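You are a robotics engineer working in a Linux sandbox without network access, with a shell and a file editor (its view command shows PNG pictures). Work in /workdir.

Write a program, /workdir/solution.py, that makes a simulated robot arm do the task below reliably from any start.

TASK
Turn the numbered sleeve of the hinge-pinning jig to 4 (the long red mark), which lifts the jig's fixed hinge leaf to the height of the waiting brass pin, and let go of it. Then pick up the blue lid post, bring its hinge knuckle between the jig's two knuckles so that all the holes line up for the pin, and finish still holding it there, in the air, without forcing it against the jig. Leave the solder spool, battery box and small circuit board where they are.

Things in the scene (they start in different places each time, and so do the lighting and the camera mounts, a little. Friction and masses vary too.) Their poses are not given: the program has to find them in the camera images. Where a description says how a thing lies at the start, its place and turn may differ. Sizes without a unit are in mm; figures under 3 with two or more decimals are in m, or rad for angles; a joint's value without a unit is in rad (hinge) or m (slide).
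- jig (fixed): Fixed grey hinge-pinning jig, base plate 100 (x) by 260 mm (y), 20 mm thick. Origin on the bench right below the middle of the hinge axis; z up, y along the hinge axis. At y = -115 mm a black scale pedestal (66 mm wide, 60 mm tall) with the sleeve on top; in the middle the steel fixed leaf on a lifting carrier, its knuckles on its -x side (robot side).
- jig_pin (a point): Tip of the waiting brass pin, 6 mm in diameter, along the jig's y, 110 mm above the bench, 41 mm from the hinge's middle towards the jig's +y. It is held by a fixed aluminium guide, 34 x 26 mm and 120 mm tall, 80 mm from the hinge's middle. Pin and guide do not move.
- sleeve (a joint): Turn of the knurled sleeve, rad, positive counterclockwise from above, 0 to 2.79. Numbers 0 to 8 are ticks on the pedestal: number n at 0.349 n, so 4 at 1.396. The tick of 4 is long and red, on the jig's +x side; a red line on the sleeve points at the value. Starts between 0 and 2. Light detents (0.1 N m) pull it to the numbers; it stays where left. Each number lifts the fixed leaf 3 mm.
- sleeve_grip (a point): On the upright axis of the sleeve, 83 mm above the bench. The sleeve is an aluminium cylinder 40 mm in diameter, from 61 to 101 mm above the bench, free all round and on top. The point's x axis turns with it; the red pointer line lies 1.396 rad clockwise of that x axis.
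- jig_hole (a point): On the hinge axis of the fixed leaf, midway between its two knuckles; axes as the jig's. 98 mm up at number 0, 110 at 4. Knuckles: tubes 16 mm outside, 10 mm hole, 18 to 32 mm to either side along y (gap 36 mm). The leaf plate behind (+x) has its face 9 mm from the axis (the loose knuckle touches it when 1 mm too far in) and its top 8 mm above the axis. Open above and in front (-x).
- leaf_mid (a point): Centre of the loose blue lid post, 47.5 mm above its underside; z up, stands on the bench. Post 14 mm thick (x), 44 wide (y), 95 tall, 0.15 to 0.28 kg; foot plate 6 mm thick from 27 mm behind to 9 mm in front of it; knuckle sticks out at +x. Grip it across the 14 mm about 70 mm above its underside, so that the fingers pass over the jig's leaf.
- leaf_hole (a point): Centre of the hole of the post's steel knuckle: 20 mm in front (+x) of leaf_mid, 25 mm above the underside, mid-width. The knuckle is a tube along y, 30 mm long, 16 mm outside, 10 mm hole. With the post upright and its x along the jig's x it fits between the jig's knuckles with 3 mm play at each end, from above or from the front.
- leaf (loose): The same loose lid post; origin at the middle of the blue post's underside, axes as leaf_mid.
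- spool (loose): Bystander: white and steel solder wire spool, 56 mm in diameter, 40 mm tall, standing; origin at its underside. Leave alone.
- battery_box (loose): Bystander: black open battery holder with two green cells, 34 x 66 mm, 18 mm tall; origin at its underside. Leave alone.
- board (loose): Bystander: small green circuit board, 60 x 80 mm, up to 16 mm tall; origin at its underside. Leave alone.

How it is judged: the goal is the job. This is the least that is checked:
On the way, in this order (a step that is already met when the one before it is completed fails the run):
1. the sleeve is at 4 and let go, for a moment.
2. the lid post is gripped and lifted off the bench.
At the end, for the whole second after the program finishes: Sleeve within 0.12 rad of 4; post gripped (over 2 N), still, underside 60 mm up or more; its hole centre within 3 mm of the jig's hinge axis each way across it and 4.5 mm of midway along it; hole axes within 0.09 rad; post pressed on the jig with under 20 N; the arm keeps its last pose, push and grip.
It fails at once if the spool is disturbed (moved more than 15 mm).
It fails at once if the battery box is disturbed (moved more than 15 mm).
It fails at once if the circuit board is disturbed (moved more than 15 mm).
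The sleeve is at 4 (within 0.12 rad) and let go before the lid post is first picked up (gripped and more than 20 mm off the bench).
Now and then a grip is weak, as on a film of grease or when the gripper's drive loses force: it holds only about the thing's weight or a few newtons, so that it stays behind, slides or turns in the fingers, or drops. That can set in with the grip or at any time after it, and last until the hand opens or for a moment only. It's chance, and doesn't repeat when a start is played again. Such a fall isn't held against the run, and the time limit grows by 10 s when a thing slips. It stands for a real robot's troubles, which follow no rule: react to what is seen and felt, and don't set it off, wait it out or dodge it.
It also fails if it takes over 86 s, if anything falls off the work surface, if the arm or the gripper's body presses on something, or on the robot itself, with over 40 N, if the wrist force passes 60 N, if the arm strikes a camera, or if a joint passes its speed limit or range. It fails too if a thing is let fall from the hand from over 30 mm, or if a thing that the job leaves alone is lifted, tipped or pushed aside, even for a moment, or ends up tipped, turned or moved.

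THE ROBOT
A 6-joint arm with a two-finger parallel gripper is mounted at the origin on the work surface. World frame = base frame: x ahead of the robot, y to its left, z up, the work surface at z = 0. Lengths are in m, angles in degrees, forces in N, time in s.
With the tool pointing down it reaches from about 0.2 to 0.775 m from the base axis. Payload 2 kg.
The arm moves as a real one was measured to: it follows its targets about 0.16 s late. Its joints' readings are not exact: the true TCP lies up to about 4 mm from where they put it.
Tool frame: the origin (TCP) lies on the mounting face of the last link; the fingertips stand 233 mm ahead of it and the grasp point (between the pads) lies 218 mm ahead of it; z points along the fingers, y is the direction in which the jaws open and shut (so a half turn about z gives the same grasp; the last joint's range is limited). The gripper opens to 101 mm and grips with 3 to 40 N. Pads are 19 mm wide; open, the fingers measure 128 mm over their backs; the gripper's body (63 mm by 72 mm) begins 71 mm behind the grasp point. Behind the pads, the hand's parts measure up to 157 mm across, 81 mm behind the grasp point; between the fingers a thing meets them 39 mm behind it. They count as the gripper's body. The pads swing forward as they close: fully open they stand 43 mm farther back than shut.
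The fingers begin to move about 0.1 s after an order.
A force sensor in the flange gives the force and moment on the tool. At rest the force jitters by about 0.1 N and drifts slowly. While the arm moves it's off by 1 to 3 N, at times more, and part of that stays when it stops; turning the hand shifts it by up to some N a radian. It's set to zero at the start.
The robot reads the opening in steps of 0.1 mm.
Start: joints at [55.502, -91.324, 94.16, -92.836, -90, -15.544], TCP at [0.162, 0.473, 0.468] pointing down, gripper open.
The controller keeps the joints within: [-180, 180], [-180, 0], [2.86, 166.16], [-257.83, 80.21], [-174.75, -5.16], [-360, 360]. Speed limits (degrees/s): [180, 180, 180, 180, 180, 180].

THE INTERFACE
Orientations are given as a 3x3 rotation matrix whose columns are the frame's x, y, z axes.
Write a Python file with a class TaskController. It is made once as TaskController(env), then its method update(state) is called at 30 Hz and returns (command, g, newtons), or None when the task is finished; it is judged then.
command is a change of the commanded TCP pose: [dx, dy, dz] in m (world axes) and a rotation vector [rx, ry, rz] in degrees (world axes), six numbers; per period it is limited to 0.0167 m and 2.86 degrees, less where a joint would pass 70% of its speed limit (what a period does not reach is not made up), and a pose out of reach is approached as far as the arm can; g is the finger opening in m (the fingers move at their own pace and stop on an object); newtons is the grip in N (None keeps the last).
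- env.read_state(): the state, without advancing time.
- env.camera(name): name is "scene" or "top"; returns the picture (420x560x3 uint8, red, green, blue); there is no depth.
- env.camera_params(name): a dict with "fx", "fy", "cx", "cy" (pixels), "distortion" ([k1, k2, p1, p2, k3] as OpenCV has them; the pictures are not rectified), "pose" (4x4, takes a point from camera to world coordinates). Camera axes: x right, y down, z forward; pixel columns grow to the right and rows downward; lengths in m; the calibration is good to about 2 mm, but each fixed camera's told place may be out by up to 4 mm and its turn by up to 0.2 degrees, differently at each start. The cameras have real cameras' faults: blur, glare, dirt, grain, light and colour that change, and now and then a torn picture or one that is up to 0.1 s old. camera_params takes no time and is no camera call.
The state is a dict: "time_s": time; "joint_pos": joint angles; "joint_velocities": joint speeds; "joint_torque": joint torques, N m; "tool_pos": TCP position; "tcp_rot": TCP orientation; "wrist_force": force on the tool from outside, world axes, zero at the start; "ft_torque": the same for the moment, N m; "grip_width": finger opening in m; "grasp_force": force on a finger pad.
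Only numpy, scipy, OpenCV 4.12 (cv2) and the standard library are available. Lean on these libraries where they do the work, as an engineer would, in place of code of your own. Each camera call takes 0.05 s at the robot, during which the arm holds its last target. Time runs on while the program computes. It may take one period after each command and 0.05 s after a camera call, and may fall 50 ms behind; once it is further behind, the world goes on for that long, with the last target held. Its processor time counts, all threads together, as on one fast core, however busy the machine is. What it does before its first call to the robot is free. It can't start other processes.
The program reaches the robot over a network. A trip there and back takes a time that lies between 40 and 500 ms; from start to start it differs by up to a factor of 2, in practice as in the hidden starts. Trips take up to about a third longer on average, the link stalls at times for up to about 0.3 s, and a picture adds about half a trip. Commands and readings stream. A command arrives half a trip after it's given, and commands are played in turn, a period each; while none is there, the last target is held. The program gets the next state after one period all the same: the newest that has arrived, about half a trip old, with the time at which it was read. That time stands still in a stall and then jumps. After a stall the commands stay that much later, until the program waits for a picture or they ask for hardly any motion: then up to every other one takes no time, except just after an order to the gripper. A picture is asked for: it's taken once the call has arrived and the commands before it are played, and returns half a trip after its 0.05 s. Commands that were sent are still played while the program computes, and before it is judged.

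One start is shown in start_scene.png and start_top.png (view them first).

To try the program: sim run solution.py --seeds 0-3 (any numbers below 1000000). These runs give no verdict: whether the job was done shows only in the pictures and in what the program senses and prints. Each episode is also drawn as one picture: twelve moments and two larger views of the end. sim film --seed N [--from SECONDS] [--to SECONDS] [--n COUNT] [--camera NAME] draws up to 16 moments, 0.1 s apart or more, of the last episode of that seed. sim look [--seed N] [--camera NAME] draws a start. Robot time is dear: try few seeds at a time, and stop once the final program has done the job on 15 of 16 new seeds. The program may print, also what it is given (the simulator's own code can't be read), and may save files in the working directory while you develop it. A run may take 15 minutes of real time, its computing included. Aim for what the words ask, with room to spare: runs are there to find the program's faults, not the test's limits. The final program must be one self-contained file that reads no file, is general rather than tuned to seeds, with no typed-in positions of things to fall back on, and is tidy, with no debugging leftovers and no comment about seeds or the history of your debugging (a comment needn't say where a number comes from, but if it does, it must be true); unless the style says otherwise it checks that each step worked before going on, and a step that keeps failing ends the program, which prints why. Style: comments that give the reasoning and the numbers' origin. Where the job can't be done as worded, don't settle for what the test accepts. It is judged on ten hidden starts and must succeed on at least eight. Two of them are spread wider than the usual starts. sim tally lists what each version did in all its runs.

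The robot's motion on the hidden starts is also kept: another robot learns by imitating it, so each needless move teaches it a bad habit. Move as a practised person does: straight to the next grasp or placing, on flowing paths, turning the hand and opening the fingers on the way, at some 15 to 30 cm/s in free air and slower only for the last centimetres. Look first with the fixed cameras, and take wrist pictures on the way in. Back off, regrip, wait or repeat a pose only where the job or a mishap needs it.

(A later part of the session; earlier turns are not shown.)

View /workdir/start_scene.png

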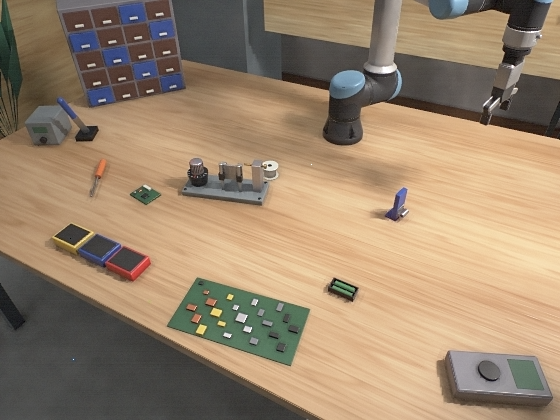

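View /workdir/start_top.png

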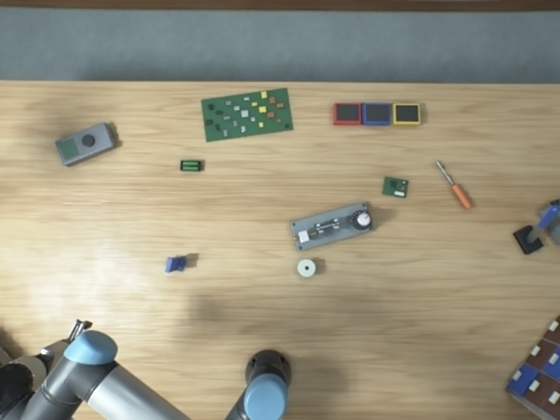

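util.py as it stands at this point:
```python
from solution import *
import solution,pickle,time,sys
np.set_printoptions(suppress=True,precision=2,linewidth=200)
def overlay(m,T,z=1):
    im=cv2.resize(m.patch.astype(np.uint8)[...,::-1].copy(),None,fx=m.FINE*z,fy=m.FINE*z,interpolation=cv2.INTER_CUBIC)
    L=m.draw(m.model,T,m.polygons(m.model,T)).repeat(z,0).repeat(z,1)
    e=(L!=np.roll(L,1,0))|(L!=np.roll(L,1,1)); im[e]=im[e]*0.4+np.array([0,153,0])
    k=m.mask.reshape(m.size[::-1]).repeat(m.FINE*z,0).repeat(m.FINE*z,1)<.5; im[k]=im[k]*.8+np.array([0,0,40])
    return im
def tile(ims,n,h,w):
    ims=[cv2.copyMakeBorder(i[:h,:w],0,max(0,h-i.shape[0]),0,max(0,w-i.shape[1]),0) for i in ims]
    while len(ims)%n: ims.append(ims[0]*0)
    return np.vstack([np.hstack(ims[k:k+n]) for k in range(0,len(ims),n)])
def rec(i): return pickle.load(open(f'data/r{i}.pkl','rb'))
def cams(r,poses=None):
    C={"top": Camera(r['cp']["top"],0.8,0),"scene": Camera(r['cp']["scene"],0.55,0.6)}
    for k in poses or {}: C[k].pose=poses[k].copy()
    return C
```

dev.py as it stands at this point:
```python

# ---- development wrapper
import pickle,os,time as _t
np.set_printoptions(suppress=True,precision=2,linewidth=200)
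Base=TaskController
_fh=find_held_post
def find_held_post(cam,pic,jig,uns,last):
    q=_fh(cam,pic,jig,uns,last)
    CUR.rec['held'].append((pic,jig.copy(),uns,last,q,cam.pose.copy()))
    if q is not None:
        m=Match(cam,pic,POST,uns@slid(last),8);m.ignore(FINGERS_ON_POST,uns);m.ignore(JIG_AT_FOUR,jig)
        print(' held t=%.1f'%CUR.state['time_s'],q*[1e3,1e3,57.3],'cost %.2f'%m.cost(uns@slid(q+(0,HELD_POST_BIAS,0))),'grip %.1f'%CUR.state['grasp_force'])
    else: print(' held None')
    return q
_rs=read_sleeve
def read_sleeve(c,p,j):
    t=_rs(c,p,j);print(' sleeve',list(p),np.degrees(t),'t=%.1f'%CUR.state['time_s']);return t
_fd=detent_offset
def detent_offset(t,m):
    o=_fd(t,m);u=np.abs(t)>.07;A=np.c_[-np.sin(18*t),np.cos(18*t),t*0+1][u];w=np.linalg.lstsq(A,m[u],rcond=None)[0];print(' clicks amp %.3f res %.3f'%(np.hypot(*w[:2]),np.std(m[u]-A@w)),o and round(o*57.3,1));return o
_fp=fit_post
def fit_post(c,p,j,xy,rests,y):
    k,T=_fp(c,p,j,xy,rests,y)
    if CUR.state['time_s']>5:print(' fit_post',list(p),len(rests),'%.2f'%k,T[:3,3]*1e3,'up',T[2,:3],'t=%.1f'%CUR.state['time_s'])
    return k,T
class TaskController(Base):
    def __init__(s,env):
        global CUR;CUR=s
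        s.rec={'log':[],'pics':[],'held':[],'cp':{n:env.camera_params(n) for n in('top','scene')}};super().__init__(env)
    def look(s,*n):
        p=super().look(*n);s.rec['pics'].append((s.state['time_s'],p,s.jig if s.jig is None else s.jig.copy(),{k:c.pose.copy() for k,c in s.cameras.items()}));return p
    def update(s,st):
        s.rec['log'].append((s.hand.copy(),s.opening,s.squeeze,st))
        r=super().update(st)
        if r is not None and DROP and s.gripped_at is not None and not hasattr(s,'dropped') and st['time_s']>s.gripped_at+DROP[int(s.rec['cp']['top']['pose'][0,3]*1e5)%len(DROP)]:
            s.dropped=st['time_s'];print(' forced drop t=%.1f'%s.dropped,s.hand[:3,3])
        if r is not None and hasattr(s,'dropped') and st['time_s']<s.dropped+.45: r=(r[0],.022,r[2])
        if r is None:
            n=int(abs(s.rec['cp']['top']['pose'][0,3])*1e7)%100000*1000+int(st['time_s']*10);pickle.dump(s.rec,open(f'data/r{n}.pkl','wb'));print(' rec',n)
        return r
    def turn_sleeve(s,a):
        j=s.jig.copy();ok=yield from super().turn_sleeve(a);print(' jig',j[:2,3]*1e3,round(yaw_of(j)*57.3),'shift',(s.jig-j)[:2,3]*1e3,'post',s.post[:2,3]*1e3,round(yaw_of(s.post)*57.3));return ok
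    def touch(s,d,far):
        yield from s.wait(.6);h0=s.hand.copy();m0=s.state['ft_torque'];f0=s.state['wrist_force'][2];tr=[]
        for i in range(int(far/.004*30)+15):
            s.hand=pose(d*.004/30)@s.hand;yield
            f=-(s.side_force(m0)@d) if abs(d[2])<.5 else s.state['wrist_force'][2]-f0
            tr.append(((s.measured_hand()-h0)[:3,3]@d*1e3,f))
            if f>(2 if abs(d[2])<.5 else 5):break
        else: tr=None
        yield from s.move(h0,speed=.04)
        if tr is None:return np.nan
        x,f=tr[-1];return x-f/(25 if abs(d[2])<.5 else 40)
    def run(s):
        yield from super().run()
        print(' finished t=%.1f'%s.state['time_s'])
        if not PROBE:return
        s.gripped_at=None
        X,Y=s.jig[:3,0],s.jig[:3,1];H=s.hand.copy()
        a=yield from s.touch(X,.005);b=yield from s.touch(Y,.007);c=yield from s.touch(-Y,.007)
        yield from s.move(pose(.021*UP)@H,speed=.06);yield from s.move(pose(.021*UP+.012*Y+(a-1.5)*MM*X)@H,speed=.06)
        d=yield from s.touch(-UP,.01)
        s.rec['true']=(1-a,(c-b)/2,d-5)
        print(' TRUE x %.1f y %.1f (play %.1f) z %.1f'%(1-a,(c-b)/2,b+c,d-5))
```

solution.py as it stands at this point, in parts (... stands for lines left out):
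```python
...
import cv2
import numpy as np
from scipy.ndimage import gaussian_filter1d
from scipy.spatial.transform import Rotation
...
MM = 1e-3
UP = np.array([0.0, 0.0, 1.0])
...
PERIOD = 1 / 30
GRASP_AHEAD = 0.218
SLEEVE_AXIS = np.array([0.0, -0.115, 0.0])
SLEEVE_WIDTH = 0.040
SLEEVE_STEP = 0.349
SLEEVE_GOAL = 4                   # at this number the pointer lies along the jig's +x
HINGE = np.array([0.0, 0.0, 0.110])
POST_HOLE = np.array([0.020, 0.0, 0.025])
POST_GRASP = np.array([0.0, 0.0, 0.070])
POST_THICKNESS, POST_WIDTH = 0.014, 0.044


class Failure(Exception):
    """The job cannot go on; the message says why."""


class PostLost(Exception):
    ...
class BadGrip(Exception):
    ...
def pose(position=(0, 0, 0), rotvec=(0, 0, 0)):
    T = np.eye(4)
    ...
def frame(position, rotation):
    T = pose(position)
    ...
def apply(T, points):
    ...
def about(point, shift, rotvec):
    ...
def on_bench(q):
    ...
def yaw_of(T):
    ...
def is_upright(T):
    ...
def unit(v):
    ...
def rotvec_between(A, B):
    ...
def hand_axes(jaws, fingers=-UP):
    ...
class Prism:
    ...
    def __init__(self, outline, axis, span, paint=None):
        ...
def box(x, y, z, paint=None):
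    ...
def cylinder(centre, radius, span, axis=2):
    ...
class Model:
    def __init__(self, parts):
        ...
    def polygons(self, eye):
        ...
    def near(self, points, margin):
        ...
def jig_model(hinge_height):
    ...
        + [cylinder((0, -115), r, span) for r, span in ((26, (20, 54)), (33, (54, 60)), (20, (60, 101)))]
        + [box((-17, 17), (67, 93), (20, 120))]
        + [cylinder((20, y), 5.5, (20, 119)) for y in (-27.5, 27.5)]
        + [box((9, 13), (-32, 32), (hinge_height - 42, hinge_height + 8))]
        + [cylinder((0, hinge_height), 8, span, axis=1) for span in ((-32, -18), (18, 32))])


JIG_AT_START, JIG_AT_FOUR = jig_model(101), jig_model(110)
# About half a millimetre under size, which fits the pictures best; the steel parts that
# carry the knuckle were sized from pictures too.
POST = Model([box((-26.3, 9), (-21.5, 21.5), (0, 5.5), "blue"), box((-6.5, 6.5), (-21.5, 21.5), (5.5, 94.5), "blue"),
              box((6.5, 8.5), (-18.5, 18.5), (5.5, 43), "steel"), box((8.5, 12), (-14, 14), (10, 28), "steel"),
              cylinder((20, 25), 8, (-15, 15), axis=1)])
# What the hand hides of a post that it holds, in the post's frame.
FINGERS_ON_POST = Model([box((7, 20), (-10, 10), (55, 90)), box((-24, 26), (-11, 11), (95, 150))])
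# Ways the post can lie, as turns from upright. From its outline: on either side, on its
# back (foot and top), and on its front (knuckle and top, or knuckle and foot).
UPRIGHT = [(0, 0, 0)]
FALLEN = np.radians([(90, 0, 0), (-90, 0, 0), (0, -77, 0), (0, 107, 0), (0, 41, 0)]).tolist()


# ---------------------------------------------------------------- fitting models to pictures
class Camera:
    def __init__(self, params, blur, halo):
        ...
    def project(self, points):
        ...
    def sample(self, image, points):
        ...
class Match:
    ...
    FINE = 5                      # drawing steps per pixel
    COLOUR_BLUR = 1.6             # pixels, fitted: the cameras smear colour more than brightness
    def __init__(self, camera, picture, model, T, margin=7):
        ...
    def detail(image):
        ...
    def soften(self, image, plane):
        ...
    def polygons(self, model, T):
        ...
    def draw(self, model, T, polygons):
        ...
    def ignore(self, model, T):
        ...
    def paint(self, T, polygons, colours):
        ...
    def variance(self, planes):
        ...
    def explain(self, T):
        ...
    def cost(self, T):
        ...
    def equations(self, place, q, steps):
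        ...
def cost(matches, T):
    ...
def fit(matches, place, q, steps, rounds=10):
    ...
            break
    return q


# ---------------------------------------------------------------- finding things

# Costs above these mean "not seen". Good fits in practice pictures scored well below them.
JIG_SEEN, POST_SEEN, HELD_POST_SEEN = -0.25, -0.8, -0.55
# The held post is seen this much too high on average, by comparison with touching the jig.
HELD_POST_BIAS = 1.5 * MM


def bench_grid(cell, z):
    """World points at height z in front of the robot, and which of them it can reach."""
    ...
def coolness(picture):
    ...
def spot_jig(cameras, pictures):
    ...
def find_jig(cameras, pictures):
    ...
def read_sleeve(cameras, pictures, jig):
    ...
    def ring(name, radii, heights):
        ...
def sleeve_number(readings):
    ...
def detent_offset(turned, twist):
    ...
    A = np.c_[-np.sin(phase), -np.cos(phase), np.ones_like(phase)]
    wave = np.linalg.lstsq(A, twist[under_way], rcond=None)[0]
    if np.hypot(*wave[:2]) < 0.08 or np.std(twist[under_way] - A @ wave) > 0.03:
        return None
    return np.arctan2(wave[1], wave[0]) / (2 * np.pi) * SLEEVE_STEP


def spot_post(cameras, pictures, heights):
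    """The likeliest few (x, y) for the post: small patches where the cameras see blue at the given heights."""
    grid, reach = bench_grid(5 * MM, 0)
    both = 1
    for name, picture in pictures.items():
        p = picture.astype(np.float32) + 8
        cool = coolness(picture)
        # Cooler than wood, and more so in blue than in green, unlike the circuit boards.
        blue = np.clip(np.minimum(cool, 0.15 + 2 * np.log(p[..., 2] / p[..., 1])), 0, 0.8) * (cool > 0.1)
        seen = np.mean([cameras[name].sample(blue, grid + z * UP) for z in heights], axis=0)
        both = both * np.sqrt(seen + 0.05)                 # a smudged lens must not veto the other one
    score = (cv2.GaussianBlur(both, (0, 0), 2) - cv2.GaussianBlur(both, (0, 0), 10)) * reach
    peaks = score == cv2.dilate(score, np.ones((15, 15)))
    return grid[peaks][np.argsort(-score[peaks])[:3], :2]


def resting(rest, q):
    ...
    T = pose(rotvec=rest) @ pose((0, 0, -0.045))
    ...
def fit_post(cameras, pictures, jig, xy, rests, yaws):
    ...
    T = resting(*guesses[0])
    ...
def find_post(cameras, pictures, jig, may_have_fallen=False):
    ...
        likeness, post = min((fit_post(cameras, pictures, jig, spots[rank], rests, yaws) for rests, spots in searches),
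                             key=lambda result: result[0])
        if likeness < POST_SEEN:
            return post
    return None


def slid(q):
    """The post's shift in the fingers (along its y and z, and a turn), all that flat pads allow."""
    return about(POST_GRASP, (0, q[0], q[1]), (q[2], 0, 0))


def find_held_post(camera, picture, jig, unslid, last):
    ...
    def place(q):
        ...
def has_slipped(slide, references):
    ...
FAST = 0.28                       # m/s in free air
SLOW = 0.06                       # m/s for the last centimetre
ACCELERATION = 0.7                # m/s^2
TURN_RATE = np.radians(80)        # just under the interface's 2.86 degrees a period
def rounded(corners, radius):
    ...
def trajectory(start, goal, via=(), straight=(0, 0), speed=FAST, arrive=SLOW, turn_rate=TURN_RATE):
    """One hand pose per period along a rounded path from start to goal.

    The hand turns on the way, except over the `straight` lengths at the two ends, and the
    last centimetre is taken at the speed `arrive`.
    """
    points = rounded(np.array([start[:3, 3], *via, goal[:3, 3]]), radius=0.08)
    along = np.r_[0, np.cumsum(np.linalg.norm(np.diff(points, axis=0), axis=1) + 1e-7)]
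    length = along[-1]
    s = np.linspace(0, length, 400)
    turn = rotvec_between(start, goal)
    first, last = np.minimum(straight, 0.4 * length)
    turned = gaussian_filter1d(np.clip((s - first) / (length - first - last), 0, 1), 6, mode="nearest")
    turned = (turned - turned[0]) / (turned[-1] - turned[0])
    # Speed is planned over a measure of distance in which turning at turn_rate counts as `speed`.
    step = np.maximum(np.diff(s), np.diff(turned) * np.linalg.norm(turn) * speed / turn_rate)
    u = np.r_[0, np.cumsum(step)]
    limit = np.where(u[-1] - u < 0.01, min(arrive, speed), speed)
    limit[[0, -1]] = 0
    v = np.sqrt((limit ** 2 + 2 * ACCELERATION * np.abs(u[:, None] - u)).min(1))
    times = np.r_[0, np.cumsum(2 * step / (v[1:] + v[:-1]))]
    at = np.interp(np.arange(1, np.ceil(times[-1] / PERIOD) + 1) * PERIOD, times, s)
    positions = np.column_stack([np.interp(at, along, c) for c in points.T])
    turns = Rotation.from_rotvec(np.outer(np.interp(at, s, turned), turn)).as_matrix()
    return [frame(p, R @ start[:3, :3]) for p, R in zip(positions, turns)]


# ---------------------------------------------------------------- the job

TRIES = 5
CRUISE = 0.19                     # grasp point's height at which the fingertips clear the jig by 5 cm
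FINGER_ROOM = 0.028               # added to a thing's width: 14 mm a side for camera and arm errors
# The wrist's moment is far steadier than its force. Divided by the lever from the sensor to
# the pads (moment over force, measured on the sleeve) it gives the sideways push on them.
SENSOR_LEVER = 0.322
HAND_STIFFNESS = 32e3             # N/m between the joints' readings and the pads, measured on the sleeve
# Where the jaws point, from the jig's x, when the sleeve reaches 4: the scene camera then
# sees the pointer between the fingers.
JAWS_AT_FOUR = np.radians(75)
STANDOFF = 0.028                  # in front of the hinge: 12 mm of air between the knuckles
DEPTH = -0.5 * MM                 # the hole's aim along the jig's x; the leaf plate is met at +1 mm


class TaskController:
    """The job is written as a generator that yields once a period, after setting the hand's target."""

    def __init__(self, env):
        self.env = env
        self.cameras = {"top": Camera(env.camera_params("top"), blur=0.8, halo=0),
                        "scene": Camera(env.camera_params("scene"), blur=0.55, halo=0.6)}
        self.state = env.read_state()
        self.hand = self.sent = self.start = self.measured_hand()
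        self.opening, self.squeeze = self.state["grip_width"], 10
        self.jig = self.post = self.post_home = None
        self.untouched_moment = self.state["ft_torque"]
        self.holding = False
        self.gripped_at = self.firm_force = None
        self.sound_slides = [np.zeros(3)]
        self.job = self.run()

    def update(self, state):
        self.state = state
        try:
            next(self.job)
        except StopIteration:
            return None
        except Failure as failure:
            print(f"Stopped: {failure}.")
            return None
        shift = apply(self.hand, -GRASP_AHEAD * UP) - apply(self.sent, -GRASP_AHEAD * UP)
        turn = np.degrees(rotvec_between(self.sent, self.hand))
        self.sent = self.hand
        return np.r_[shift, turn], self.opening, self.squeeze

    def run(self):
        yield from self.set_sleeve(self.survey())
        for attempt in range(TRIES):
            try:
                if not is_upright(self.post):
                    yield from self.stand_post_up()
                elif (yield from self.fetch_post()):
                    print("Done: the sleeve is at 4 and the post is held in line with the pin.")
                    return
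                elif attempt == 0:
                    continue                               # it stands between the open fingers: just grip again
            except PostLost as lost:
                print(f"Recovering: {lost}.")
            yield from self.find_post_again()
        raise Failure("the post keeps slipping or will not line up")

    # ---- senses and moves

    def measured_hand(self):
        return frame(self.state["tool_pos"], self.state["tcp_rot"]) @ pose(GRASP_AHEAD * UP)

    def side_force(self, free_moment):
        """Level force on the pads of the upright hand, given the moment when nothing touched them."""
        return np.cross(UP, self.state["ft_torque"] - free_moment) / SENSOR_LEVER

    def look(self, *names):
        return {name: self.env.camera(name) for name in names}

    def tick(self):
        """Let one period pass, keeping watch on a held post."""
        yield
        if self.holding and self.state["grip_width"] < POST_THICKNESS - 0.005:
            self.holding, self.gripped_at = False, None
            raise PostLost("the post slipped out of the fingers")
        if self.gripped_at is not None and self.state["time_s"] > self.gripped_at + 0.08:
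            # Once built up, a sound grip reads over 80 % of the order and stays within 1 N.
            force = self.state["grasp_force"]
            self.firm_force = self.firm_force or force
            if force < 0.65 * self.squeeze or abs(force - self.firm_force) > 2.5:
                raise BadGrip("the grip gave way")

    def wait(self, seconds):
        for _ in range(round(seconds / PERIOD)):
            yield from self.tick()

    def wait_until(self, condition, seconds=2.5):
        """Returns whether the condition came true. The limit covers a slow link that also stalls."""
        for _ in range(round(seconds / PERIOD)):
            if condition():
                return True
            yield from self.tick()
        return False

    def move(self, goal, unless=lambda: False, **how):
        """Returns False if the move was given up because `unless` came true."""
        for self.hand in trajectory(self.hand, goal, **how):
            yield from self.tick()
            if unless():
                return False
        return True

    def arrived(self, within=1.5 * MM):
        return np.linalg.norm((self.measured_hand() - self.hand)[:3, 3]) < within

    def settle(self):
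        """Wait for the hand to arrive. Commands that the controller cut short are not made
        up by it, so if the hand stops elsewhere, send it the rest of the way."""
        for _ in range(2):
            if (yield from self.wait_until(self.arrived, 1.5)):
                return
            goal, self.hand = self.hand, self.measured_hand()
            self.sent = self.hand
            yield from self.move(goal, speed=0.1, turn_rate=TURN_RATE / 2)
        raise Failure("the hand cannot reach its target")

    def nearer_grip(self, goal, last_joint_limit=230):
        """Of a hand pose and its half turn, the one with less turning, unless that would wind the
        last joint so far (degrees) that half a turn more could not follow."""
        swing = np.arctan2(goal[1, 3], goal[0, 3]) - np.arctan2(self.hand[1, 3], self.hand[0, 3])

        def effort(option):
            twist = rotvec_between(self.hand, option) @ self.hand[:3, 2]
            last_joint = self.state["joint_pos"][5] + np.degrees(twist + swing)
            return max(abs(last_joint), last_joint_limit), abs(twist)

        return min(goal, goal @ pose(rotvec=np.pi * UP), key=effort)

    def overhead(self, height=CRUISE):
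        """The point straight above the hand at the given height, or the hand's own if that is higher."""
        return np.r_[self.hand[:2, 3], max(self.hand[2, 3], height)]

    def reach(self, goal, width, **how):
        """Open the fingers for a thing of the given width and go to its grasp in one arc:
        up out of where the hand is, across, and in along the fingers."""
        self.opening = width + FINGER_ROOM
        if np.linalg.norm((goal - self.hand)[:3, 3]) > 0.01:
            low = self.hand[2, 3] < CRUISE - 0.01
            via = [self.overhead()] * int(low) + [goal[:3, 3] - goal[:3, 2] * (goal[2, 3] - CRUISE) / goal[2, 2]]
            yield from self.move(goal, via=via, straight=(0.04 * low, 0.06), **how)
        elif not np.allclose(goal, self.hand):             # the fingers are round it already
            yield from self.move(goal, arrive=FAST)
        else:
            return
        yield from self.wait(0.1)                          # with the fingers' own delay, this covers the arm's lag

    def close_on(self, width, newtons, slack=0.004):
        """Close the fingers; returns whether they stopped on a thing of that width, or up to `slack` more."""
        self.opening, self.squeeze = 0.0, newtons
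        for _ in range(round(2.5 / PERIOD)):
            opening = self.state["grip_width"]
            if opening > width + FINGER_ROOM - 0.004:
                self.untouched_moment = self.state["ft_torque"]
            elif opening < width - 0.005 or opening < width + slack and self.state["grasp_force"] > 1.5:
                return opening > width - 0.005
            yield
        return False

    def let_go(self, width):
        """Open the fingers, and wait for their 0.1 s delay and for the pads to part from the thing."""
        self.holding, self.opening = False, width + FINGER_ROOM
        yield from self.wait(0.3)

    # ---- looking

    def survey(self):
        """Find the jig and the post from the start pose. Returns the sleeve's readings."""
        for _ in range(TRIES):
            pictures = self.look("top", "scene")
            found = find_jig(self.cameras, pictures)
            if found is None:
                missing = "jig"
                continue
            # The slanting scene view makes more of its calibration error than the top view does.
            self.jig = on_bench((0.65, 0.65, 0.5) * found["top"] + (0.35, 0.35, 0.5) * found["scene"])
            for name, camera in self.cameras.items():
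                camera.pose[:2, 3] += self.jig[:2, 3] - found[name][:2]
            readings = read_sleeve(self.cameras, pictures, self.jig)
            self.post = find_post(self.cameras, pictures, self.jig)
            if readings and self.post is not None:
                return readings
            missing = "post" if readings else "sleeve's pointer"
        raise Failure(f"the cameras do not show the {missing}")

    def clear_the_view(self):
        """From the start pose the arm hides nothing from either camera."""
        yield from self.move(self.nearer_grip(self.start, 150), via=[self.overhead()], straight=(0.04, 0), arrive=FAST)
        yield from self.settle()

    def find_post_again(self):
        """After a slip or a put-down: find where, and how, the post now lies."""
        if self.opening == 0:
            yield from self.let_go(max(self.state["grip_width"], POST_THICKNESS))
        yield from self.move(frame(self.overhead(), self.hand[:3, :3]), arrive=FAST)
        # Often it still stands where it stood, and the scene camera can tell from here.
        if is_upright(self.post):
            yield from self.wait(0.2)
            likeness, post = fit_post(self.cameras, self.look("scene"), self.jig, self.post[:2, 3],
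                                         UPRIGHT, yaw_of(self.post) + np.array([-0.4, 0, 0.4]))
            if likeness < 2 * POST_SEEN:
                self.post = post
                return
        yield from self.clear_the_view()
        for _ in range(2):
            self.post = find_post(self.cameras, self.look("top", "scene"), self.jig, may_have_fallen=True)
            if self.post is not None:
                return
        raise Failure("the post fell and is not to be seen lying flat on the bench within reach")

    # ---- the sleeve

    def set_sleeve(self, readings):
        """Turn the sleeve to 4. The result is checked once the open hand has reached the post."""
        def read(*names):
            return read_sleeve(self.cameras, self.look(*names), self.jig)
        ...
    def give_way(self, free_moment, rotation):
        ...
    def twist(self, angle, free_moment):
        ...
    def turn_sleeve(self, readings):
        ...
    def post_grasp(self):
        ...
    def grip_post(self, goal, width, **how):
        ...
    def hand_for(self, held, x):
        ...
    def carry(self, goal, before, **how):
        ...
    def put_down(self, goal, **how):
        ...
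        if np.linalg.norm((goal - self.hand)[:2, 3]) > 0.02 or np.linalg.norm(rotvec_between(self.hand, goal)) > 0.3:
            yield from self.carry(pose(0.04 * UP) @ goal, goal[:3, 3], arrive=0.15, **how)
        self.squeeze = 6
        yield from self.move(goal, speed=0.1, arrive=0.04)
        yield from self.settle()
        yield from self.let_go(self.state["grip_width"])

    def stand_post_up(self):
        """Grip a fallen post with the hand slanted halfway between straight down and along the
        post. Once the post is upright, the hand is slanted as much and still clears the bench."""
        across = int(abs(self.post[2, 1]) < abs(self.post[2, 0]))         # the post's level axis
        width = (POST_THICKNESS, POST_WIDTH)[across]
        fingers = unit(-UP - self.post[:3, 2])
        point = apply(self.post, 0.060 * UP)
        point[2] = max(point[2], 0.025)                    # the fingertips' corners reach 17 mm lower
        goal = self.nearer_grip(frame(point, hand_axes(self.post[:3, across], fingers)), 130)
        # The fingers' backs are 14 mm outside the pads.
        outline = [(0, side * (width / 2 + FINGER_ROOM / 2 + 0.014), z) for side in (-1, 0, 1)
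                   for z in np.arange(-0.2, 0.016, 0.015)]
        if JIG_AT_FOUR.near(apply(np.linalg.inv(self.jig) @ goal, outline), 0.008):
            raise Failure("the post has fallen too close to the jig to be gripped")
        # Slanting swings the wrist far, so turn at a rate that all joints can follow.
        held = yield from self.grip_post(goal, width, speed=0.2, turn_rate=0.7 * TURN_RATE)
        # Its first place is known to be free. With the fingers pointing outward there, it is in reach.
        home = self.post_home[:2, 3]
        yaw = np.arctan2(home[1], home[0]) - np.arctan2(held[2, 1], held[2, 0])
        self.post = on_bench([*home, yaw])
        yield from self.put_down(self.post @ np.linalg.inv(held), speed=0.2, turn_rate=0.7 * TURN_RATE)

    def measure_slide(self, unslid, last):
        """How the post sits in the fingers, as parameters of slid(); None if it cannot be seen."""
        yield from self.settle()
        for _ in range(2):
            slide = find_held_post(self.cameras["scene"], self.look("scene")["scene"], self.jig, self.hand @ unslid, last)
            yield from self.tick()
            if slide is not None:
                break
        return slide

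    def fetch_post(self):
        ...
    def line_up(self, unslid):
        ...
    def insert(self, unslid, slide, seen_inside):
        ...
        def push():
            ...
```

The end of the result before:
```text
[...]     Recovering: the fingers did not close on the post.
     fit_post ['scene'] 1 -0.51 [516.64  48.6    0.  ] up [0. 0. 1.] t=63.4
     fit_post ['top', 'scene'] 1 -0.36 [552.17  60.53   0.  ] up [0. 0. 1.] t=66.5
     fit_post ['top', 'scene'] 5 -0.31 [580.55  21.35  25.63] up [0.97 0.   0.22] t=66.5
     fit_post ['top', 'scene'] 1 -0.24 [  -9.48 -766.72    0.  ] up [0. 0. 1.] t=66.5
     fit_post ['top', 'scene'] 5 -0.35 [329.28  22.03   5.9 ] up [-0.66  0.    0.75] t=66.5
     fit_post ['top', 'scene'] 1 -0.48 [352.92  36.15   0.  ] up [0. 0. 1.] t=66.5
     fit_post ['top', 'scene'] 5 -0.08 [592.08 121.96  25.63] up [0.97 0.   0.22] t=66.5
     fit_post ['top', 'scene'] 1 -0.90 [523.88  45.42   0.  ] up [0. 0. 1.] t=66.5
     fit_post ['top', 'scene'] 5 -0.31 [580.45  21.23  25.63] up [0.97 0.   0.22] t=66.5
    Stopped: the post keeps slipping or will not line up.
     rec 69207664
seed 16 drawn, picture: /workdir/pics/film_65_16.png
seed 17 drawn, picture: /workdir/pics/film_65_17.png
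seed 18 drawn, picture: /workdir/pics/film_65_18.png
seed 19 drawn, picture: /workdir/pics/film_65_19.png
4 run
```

```bash
cd /workdir; cat > d1.py <<'E'
from util import *
ims=[[],[]]
for i in map(int,sys.argv[1:]):
    r=rec(i);t,P,jig,cp=[p for p in r['pics'] if len(p[1])==2][1];C=cams(r,cp)
    for k,n in enumerate(C):
        u,v=C[n].project(apply(jig,[-.07,.02,0])).astype(int);ims[k].append(cv2.resize(P[n][v-60:v+50,u-56:u+56,::-1],None,fx=4,fy=4,interpolation=cv2.INTER_CUBIC))
cv2.imwrite('pics/o.png',tile(ims[0]+ims[1],len(ims[0]),440,448))
E
python3 d1.py 67201182 35059191 44443172 69207664
```

View /workdir/pics/o.png

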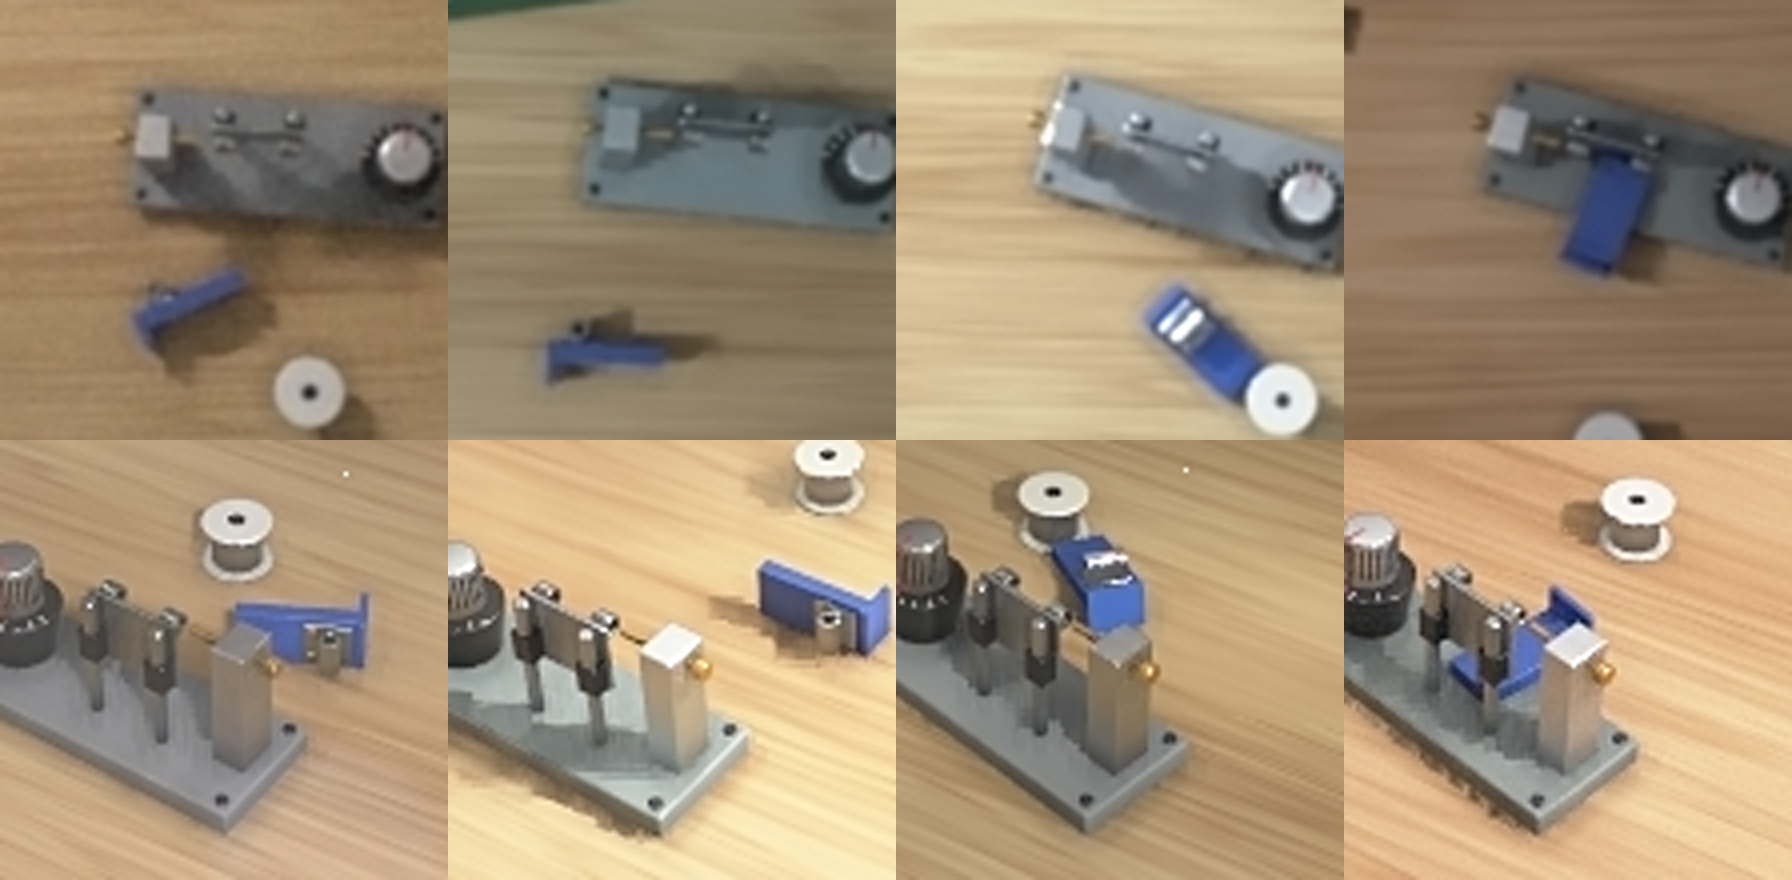

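```bash
cd /workdir; cp solution.py old1.py; python3 - <<'E'
s=open('solution.py').read()
def rep(a,b):
    global s
    assert s.count(a)==1,a
    s=s.replace(a,b)
def between(a,b,new):
    global s
    i=s.index(a);j=s.index(b,i) if b else len(s)
    s=s[:i]+new+s[j:]
between('def spot_post','def slid','''def blueness(picture):
    """Cooler than wood, and more so in blue than in green, unlike the jig and the circuit boards."""
    p, cool = picture.astype(np.float32) + 8, coolness(picture)
    return np.clip(np.minimum(cool, 0.15 + 2 * np.log(p[..., 2] / p[..., 1])), 0, 0.8) * (cool > 0.1)


def spot_post(cameras, blues, heights):
    """The likeliest few points for the post: small patches where the cameras see blue at the given heights."""
    grid, reach = bench_grid(5 * MM, 0)
    # The constant keeps a smudged lens from vetoing the other one.
    both = np.prod([np.sqrt(0.05 + np.mean([cameras[name].sample(blue, grid + z * UP) for z in heights], axis=0))
                    for name, blue in blues.items()], axis=0)
    score = (cv2.GaussianBlur(both, (0, 0), 2) - cv2.GaussianBlur(both, (0, 0), 10)) * reach
    peaks = score == cv2.dilate(score, np.ones((15, 15)))
    return grid[peaks][np.argsort(-score[peaks])[:3]]


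def fit_standing_post(cameras, pictures, jig, spot, yaws):
    """The best (cost, pose) of a post standing on the bench near the spot."""
    matches = [Match(cameras[name], picture, POST, pose(spot), margin=10) for name, picture in pictures.items()]
    for match in matches:
        match.ignore(JIG_AT_FOUR, jig)
    guesses = [[*spot[:2], yaw] for yaw in yaws]
    # All guesses get a short refinement, and the best few a full one.
    for rounds, keep in ((2, 4), (8, 1)):
        guesses = [fit(matches, on_bench, q, (2 * MM, 2 * MM, 0.06), rounds) for q in guesses]
        guesses = sorted(guesses, key=lambda q: cost(matches, on_bench(q)))[:keep]
    return cost(matches, on_bench(guesses[0])), on_bench(guesses[0])


def find_standing_post(cameras, pictures, jig):
    """The pose of the post as it stands at the start, or None."""
    for spot in spot_post(cameras, {name: blueness(p) for name, p in pictures.items()}, (0.02, 0.05, 0.08)):
        likeness, post = fit_standing_post(cameras, pictures, jig, spot, np.radians(np.arange(0, 360, 30)))
        if likeness < POST_SEEN:
            return post
    return None


def fit_fallen_post(cameras, pictures, blues, jig, spot):
    """The best (cost, pose) of a post lying anyhow near the spot, on the bench or on the jig's plate."""
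    matches, blobs = [], {}
    for name, picture in pictures.items():
        # Only the blue blob and its rim are compared, as the jig or a bystander may be next to it.
        match = Match(cameras[name], picture, Model([box((-65, 65), (-65, 65), (0, 95))]), pose(spot), margin=2)
        match.model = POST
        window = tuple(slice(start, start + size) for start, size in zip(match.corner[::-1], match.size[::-1]))
        blobs[name] = np.zeros_like(blues[name])
        blobs[name][window] = blues[name][window] >= 0.65 * blues[name][window].max()
        match.mask *= cv2.dilate(blobs[name][window], np.ones((9, 9))).ravel()
        match.ignore(JIG_TALL_PARTS, jig)
        matches.append(match)

    x, y = np.meshgrid(*2 * [np.arange(-0.09, 0.09, 2 * MM)])
    on_plate = JIG_AT_FOUR.near(apply(np.linalg.inv(jig), [spot]), 0.03)
    guesses = []
    for rest in RESTS:
        lying = pose(rotvec=rest) @ pose(-POST_MIDDLE)
        for floor in (0, 0.02) if on_plate else (0,):
            # Put the post's middle where the top camera sees the blob's.
            plane = spot + np.dstack([x, y, np.full_like(x, floor - apply(lying, POST.points)[:, 2].min())])
            weights = cameras["top"].sample(blobs["top"], plane).ravel() + 1e-9
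            middle = np.average(plane.reshape(-1, 3), axis=0, weights=weights)
            guesses += [pose(middle, yaw * UP) @ lying for yaw in np.radians(np.arange(0, 360, 20))]

    def refine(T, free, rounds):
        """Move T about the post's middle in the `free` ones of x, y, z and the turns about them."""
        def place(q):
            motion = np.eye(6)[:, free] @ q
            return about(apply(T, POST_MIDDLE), motion[:3], motion[3:]) @ T
        return place(fit(matches, place, np.zeros(len(free)), np.repeat([2 * MM, 0.05], 3)[free], rounds))

    # It may lean on something, so the best few are freed in all six directions.
    for keep, free, rounds in ((20, [0, 1, 5], 3), (4, [0, 1, 2, 3, 4, 5], 12)):
        guesses = [refine(T, free, rounds) for T in sorted(guesses, key=lambda T: cost(matches, T))[:keep]]
    return min(((cost(matches, T), T) for T in guesses), key=lambda result: result[0])


def find_fallen_post(cameras, pictures, jig):
    """The pose of the post after a fall, or None."""
    blues = {name: blueness(picture) for name, picture in pictures.items()}
    for spot in spot_post(cameras, blues, (0.015, 0.03, 0.045))[:2]:
        likeness, post = fit_fallen_post(cameras, pictures, blues, jig, spot)
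        if likeness < FALLEN_POST_SEEN:
            return post
    return None


''')
between('# Ways the post can lie','# ------','''# Ways the post can rest, as turns from upright. From its outline: standing, on either side,
# on its back (foot and top), and on its front (knuckle and top, or knuckle and foot).
RESTS = np.radians([(0, 0, 0), (90, 0, 0), (-90, 0, 0), (0, -77, 0), (0, 107, 0), (0, 41, 0)])


''')
rep("JIG_AT_START, JIG_AT_FOUR = jig_model(101), jig_model(110)\n","JIG_AT_START, JIG_AT_FOUR = jig_model(101), jig_model(110)\nJIG_TALL_PARTS = Model(JIG_AT_FOUR.parts[5:])\n")
rep("POST_THICKNESS, POST_WIDTH =","POST_MIDDLE = np.array([0.0, 0.0, 0.0475])\nPOST_THICKNESS, POST_WIDTH =")
rep("JIG_SEEN, POST_SEEN, HELD_POST_SEEN = -0.25, -0.8, -0.55","JIG_SEEN, POST_SEEN, FALLEN_POST_SEEN, HELD_POST_SEEN = -0.25, -0.8, -1.0, -0.55")
rep("self.post = find_post(self.cameras, pictures, self.jig)","self.post = find_standing_post(self.cameras, pictures, self.jig)")
open('solution.py','w').write(s)
E
cat > d2.py <<'E'
from util import *
import solution as S
ims=[]
keep=[];M=S.Match
class MM_(M):
    def __init__(s,*a,**k):super().__init__(*a,**k);keep.append(s)
S.Match=MM_
for a in sys.argv[1:]:
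    r=rec(int(a));t,P,jig,cp=[p for p in r['pics'] if len(p[1])==2][1 if len(a)>7 else 0];C=cams(r,cp)
    if jig is None: t,_,jig,cp=r['pics'][1];C=cams(r,cp)
    t=time.process_time();B={n:blueness(p) for n,p in P.items()};sp=spot_post(C,B,(.015,.03,.045))
    for k in(0,1):
        c,T=fit_fallen_post(C,P,B,jig,sp[k]);print(a,k,sp[k],round(c,2),T[:3,3]*1e3,T[2,:3],'low',apply(T,POST.points)[:,2].min().round(4),time.process_time()-t)
        if k==0:ims+=[overlay(m,T) for m in keep[-2:]]
cv2.imwrite('pics/o.png',tile(ims,4,400,420))
E
OPENBLAS_NUM_THREADS=1 python3 d2.py 67201182 35059191 44443172 69207664 1 9985236
```

View /workdir/pics/o.png

```text
67201182 0 [0.49 0.02 0.  ] -2.2 [468.35  68.42  22.34] [-0.07  1.    0.01] low 0.0003 2.2130381160000003
67201182 1 [0.64 0.04 0.  ] -0.12 [613.4   46.08  57.13] [0.02 0.97 0.25] low 0.0359 6.372076279
35059191 0 [ 0.51 -0.06  0.  ] -1.98 [503.07   3.55  22.28] [-0.02  1.    0.02] low 0.0006 2.742774817999999
35059191 1 [ 0.5  -0.01  0.  ] -1.92 [503.29   3.53  22.11] [-0.    1.    0.01] low 0.0006 5.7445168849999995
44443172 0 [ 0.42 -0.04  0.  ] -1.65 [458.35   2.68  27.44] [ 0.97 -0.01 -0.22] low -0.0003 2.528515442
44443172 1 [0.62 0.07 0.  ] -0.27 [580.64  34.52  29.2 ] [-0.    0.13  0.99] low 0.0264 5.867512947999998
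69207664 0 [0.55 0.05 0.  ] -0.91 [495.9   55.95  39.32] [ 1.    0.07 -0.05] low 0.0114 2.9187099399999994
69207664 1 [0.35 0.04 0.  ] -0.31 [353.36  35.62 -10.88] [ 0.02 -0.02  1.  ] low -0.012 5.335741874
1 0 [0.51 0.41 0.  ] -2.15 [502.18 410.09   2.22] [0. 0. 1.] low 0.0022 2.528609435
1 1 [ 0.38 -0.02  0.  ] -0.58 [337.17 -41.76  23.87] [0.97 0.04 0.23] low -0.0026 4.749070022999998
9985236 0 [0.39 0.24 0.  ] -2.34 [394.55 246.12   1.37] [0.   0.01 1.  ] low 0.0012 2.101239691
9985236 1 [0.59 0.03 0.  ] -0.23 [562.53  34.97  21.7 ] [ 0.98 -0.04  0.18] low -0.005 5.611027392000004
```

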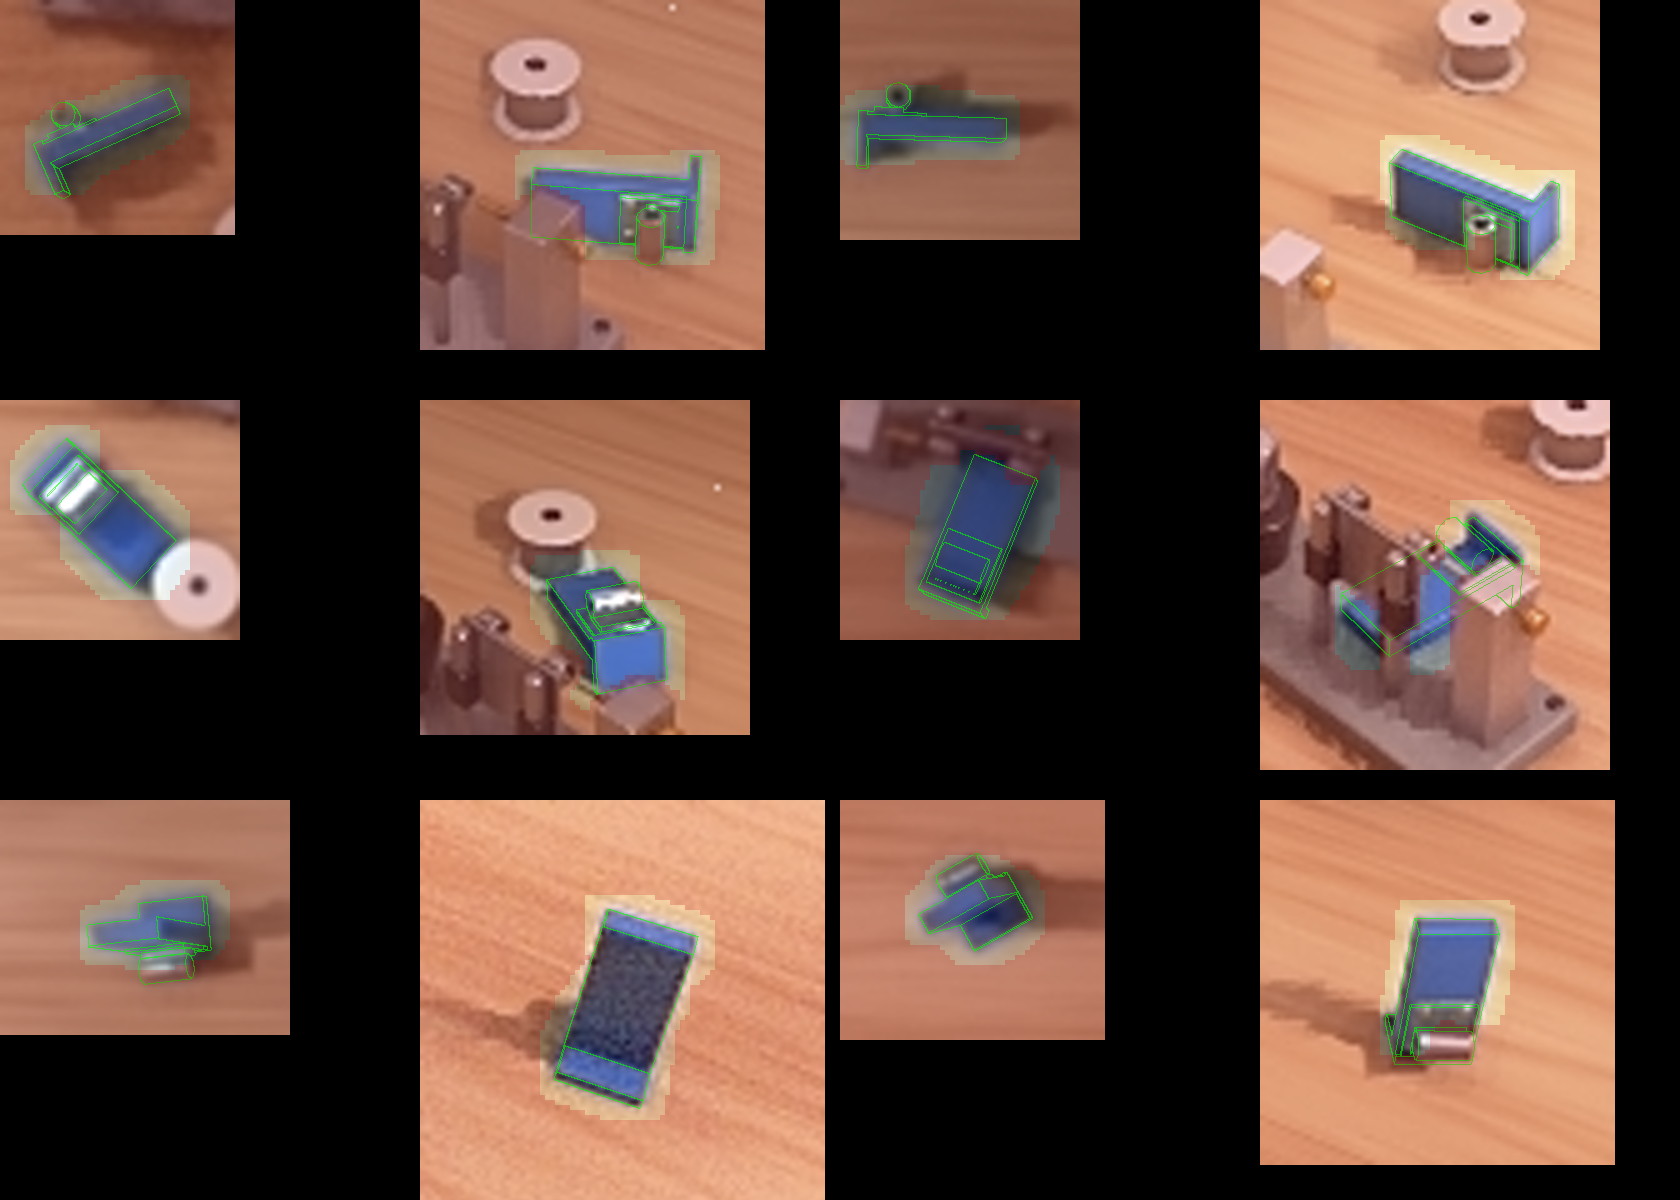

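```bash
cd /workdir; python3 - <<'E'
s=open('solution.py').read()
def rep(a,b):
    global s
    assert s.count(a)==1,a
    s=s.replace(a,b)
def between(a,b,new):
    global s
    i=s.index(a);j=s.index(b,i) if b else len(s)
    s=s[:i]+new+s[j:]
rep('''and on its front (knuckle and top, or knuckle and foot).
RESTS = np.radians([(0, 0, 0), (90, 0, 0), (-90, 0, 0), (0, -77, 0), (0, 107, 0), (0, 41, 0)])''','''and on its front (knuckle and top, knuckle and foot, or flat
# on the jig's plate with the knuckle hanging over the edge).
RESTS = np.radians([(0, 0, 0), (90, 0, 0), (-90, 0, 0), (0, -77, 0), (0, 107, 0), (0, 41, 0), (0, 90, 0)])''')
rep('''def slid(q):''','''def find_clutter(top_picture):
    """Pixels of the top view that show something other than bare bench or the post."""
    post = cv2.dilate((blueness(top_picture) > 0.45).astype(np.uint8), np.ones((9, 9)))
    return ((coolness(top_picture) > 0.2) & (post == 0)).astype(np.float32)


def slid(q):''')
rep('''            if readings and self.post is not None:
''','''            if readings and self.post is not None:
                self.clutter = find_clutter(pictures["top"])
''')
rep("self.jig = self.post = self.post_home = None","self.jig = self.post = self.post_home = self.clutter = None")
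rep('''                if not is_upright(self.post):
                    yield from self.stand_post_up()
''','''                if attempt > 0 and not self.post_is_ready():
                    yield from self.rescue_post()
''')
between('''        if is_upright(self.post):
            yield from self.wait(0.2)''','    # ---- the sleeve','''        if is_upright(self.post):
            yield from self.wait(0.2)
            likeness, post = fit_standing_post(self.cameras, self.look("scene"), self.jig, self.post[:3, 3] * (1, 1, 0),
                                               yaw_of(self.post) + np.array([-0.4, 0, 0.4]))
            if likeness < 1.7 * POST_SEEN:                 # stricter, as there is no second view to agree
                self.post = post
                return
        yield from self.clear_the_view()
        for _ in range(2):
            self.post = find_fallen_post(self.cameras, self.look("top", "scene"), self.jig)
            if self.post is not None:
                if is_upright(self.post) and self.post[2, 3] < 0.008:
                    self.post = on_bench([*self.post[:2, 3], yaw_of(self.post)])
                return
        raise Failure("the post fell and is not to be seen within reach")

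''')
between('    def stand_post_up','    def measure_slide','''    def hand_is_clear(self, hand, width):
        """Whether the hand can close there on a thing of that width without touching jig or bystanders."""
        back = (width + FINGER_ROOM) / 2 + 0.014           # the fingers are 14 mm thick
        # Half sizes across and along the jaws, and extent along the fingers: pads, links, body.
        blocks = (((0.010, back), (-0.04, 0.015)), ((0.012, back + 0.008), (-0.075, -0.04)), ((0.032, 0.04), (-0.22, -0.075)))
        points = apply(hand, [(i * x, j * y, z) for (x, y), span in blocks for z in np.linspace(*span, 7)
                              for i in (-1, 1) for j in np.linspace(-1, 1, 7)])
        at_jig = apply(np.linalg.inv(self.jig), points)
        # The tallest bystander measures 40 mm. The jig shows as clutter too, but has its own test.
        low = [p for p, q in zip(points, at_jig * (1, 1, 0)) if p[2] < 0.045 and not JIG_AT_FOUR.near(q[None], 0.015)]
        on_clutter = low and self.cameras["top"].sample(self.clutter, np.array([low])).max() > 0.8
        return not on_clutter and not JIG_AT_FOUR.near(at_jig, 0.004)

    def post_is_ready(self):
        """Whether the post stands on the bench with room for the usual grasp."""
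        return is_upright(self.post) and self.post[2, 3] < MM and self.hand_is_clear(self.post_grasp(), POST_THICKNESS)

    def rescue_grasps(self):
        """Grasps of a fallen post, best first: (hand pose, width, whether the post can be stood up from it)."""
        along = self.post[:3, 2]
        if is_upright(self.post):
            ways = [(1, -UP, 0.075, True), (0, -UP, 0.075, True)]
        else:
            across = int(abs(self.post[2, 1]) < abs(self.post[2, 0]))     # its level axis
            # With the hand slanted halfway between straight down and along the post, it is
            # slanted just as much once the post is upright, and clears the bench both times.
            ways = [(across, unit(-UP - along), 0.060, True)]
            # Below 60 mm the steel leaf makes the post thicker, but not wider.
            ways += [(across, unit(slant * along - UP), height, False) for slant in (0, 0.35)
                     for height in ((0.060, 0.075), (0.045, 0.030, 0.015, 0.075))[across]]
        for across, fingers, height, stands in ways:
            for lift in (0, 0.006, 0.012):
                point = apply(self.post, height * UP)
                point[2] = max(point[2] + lift, 0.025)     # the fingertips' corners reach 17 mm lower
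                jaws = self.post[:3, across]
                hand = frame(point, hand_axes(jaws, unit(fingers - jaws * (fingers @ jaws))))
                yield hand, (POST_THICKNESS, POST_WIDTH)[across], stands

    def rescue_post(self):
        """Bring a fallen post back to its first place, which is known to be free: upright if
        there is room for such a grasp, or else lying, to be stood up from there."""
        for grasp, width, stands in self.rescue_grasps():
            if self.hand_is_clear(grasp, width):
                break
        else:
            raise Failure("the post has fallen where the fingers have no room")
        # Slanting swings the wrist far, so go at a pace that all joints can follow.
        pace = dict(speed=0.2, turn_rate=0.7 * TURN_RATE)
        held = yield from self.grip_post(self.nearer_grip(grasp, 130), width, **pace)
        if JIG_TALL_PARTS.near(apply(np.linalg.inv(self.jig) @ self.post, POST.points) * (1, 1, 0) + 0.1 * UP, 0.005):
            yield from self.move(pose(0.025 * UP - 0.04 * self.jig[:3, 0]) @ self.hand, speed=SLOW)    # out from under the leaf
        home = self.post_home[:2, 3]
        outward = np.arctan2(home[1], home[0])
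        if is_upright(self.post):
            self.post = on_bench([*home, yaw_of(self.post)])
        elif stands:                                       # with the fingers pointing outward it is surely in reach
            self.post = on_bench([*home, outward - np.arctan2(held[2, 1], held[2, 0])])
        else:
            lowest = min(apply(self.post, POST.points)[:, 2].min(), self.post_to_hand_height(held) - 0.025)
            self.post = pose((*(home - apply(self.post, POST_MIDDLE)[:2]), -lowest)) @ self.post
        yield from self.put_down(self.post @ np.linalg.inv(held), **pace)

''')
rep("self.post_to_hand_height(held) - 0.025","grasp[2, 3] - 0.025")
rep('''        outward = np.arctan2(home[1], home[0])
''','')
rep("[*home, outward - np.arctan2(held[2, 1], held[2, 0])]","[*home, np.arctan2(home[1], home[0]) - np.arctan2(held[2, 1], held[2, 0])]")
rep("        for attempt in range(TRIES):\n            try:","        for attempt in range(TRIES + 1):\n            try:")
open('solution.py','w').write(s)
s=open('dev.py').read()
between('_fp=','class TaskController(Base)','''_fp=fit_fallen_post
def fit_fallen_post(*a):
    k,T=_fp(*a);print(' fallen %.2f'%k,T[:3,3]*1e3,'up',T[2,:3],'t=%.1f'%CUR.state['time_s']);return k,T
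_fs=fit_standing_post
def fit_standing_post(*a):
    k,T=_fs(*a)
    if CUR.state['time_s']>5:print(' standing %.2f'%k,T[:3,3]*1e3,'t=%.1f'%CUR.state['time_s'])
    return k,T
''')
open('dev.py','w').write(s)
E
cat > d3.py <<'E'
from util import *
for a in sys.argv[1:]:
    r=rec(int(a));t,P,jig,cp=[p for p in r['pics'] if len(p[1])==2][1];C=cams(r,cp)
    s=TaskController.__new__(TaskController);s.cameras=C;s.jig=jig;s.clutter=find_clutter(r['pics'][0][1]['top'])
    s.post=find_fallen_post(C,P,jig);print(a,None if s.post is None else (s.post[:3,3]*1e3,s.post[2,:3]))
    if s.post is not None:print([int(s.hand_is_clear(g,w)) for g,w,st in s.rescue_grasps()])
cv2.imwrite('pics/o.png',s.clutter*255)
E
OPENBLAS_NUM_THREADS=1 python3 d3.py 67201182 35059191 44443172 69207664;OPENBLAS_NUM_THREADS=1 python3 d2.py 69207664
```

```text
67201182 (array([468.35,  68.42,  22.34]), array([-0.07,  1.  ,  0.01]))
[1, 1, 1, 1, 1, 1, 1, 1, 1, 1, 1, 1, 1, 1, 1]
35059191 (array([503.07,   3.55,  22.28]), array([-0.02,  1.  ,  0.02]))
[1, 1, 1, 1, 1, 1, 1, 1, 1, 1, 1, 1, 1, 1, 1]
44443172 (array([458.35,   2.68,  27.44]), array([ 0.97, -0.01, -0.22]))
[0, 0, 0, 1, 1, 1, 1, 1, 1, 1, 1, 1, 1, 1, 1, 1, 1, 1, 1, 1, 1, 1, 1, 1, 1, 1, 1]
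69207664 (array([496.7 ,  57.39,  28.61]), array([-1.  , -0.03, -0.02]))
[0, 0, 0, 0, 0, 0, 0, 0, 0, 1, 1, 1, 0, 0, 0, 0, 0, 0, 0, 0, 1, 1, 1, 1, 0, 0, 0]
69207664 0 [0.55 0.05 0.  ] -1.05 [496.7   57.39  28.61] [-1.   -0.03 -0.02] low -0.0005 3.1465507539999997
69207664 1 [0.35 0.04 0.  ] -0.31 [353.36  35.62 -10.88] [ 0.02 -0.02  1.  ] low -0.012 5.461715519
[ WARN:0@10.717] global loadsave.cpp:1063 imwrite_ Unsupported depth image for selected encoder is fallbacked to CV_8U.
```

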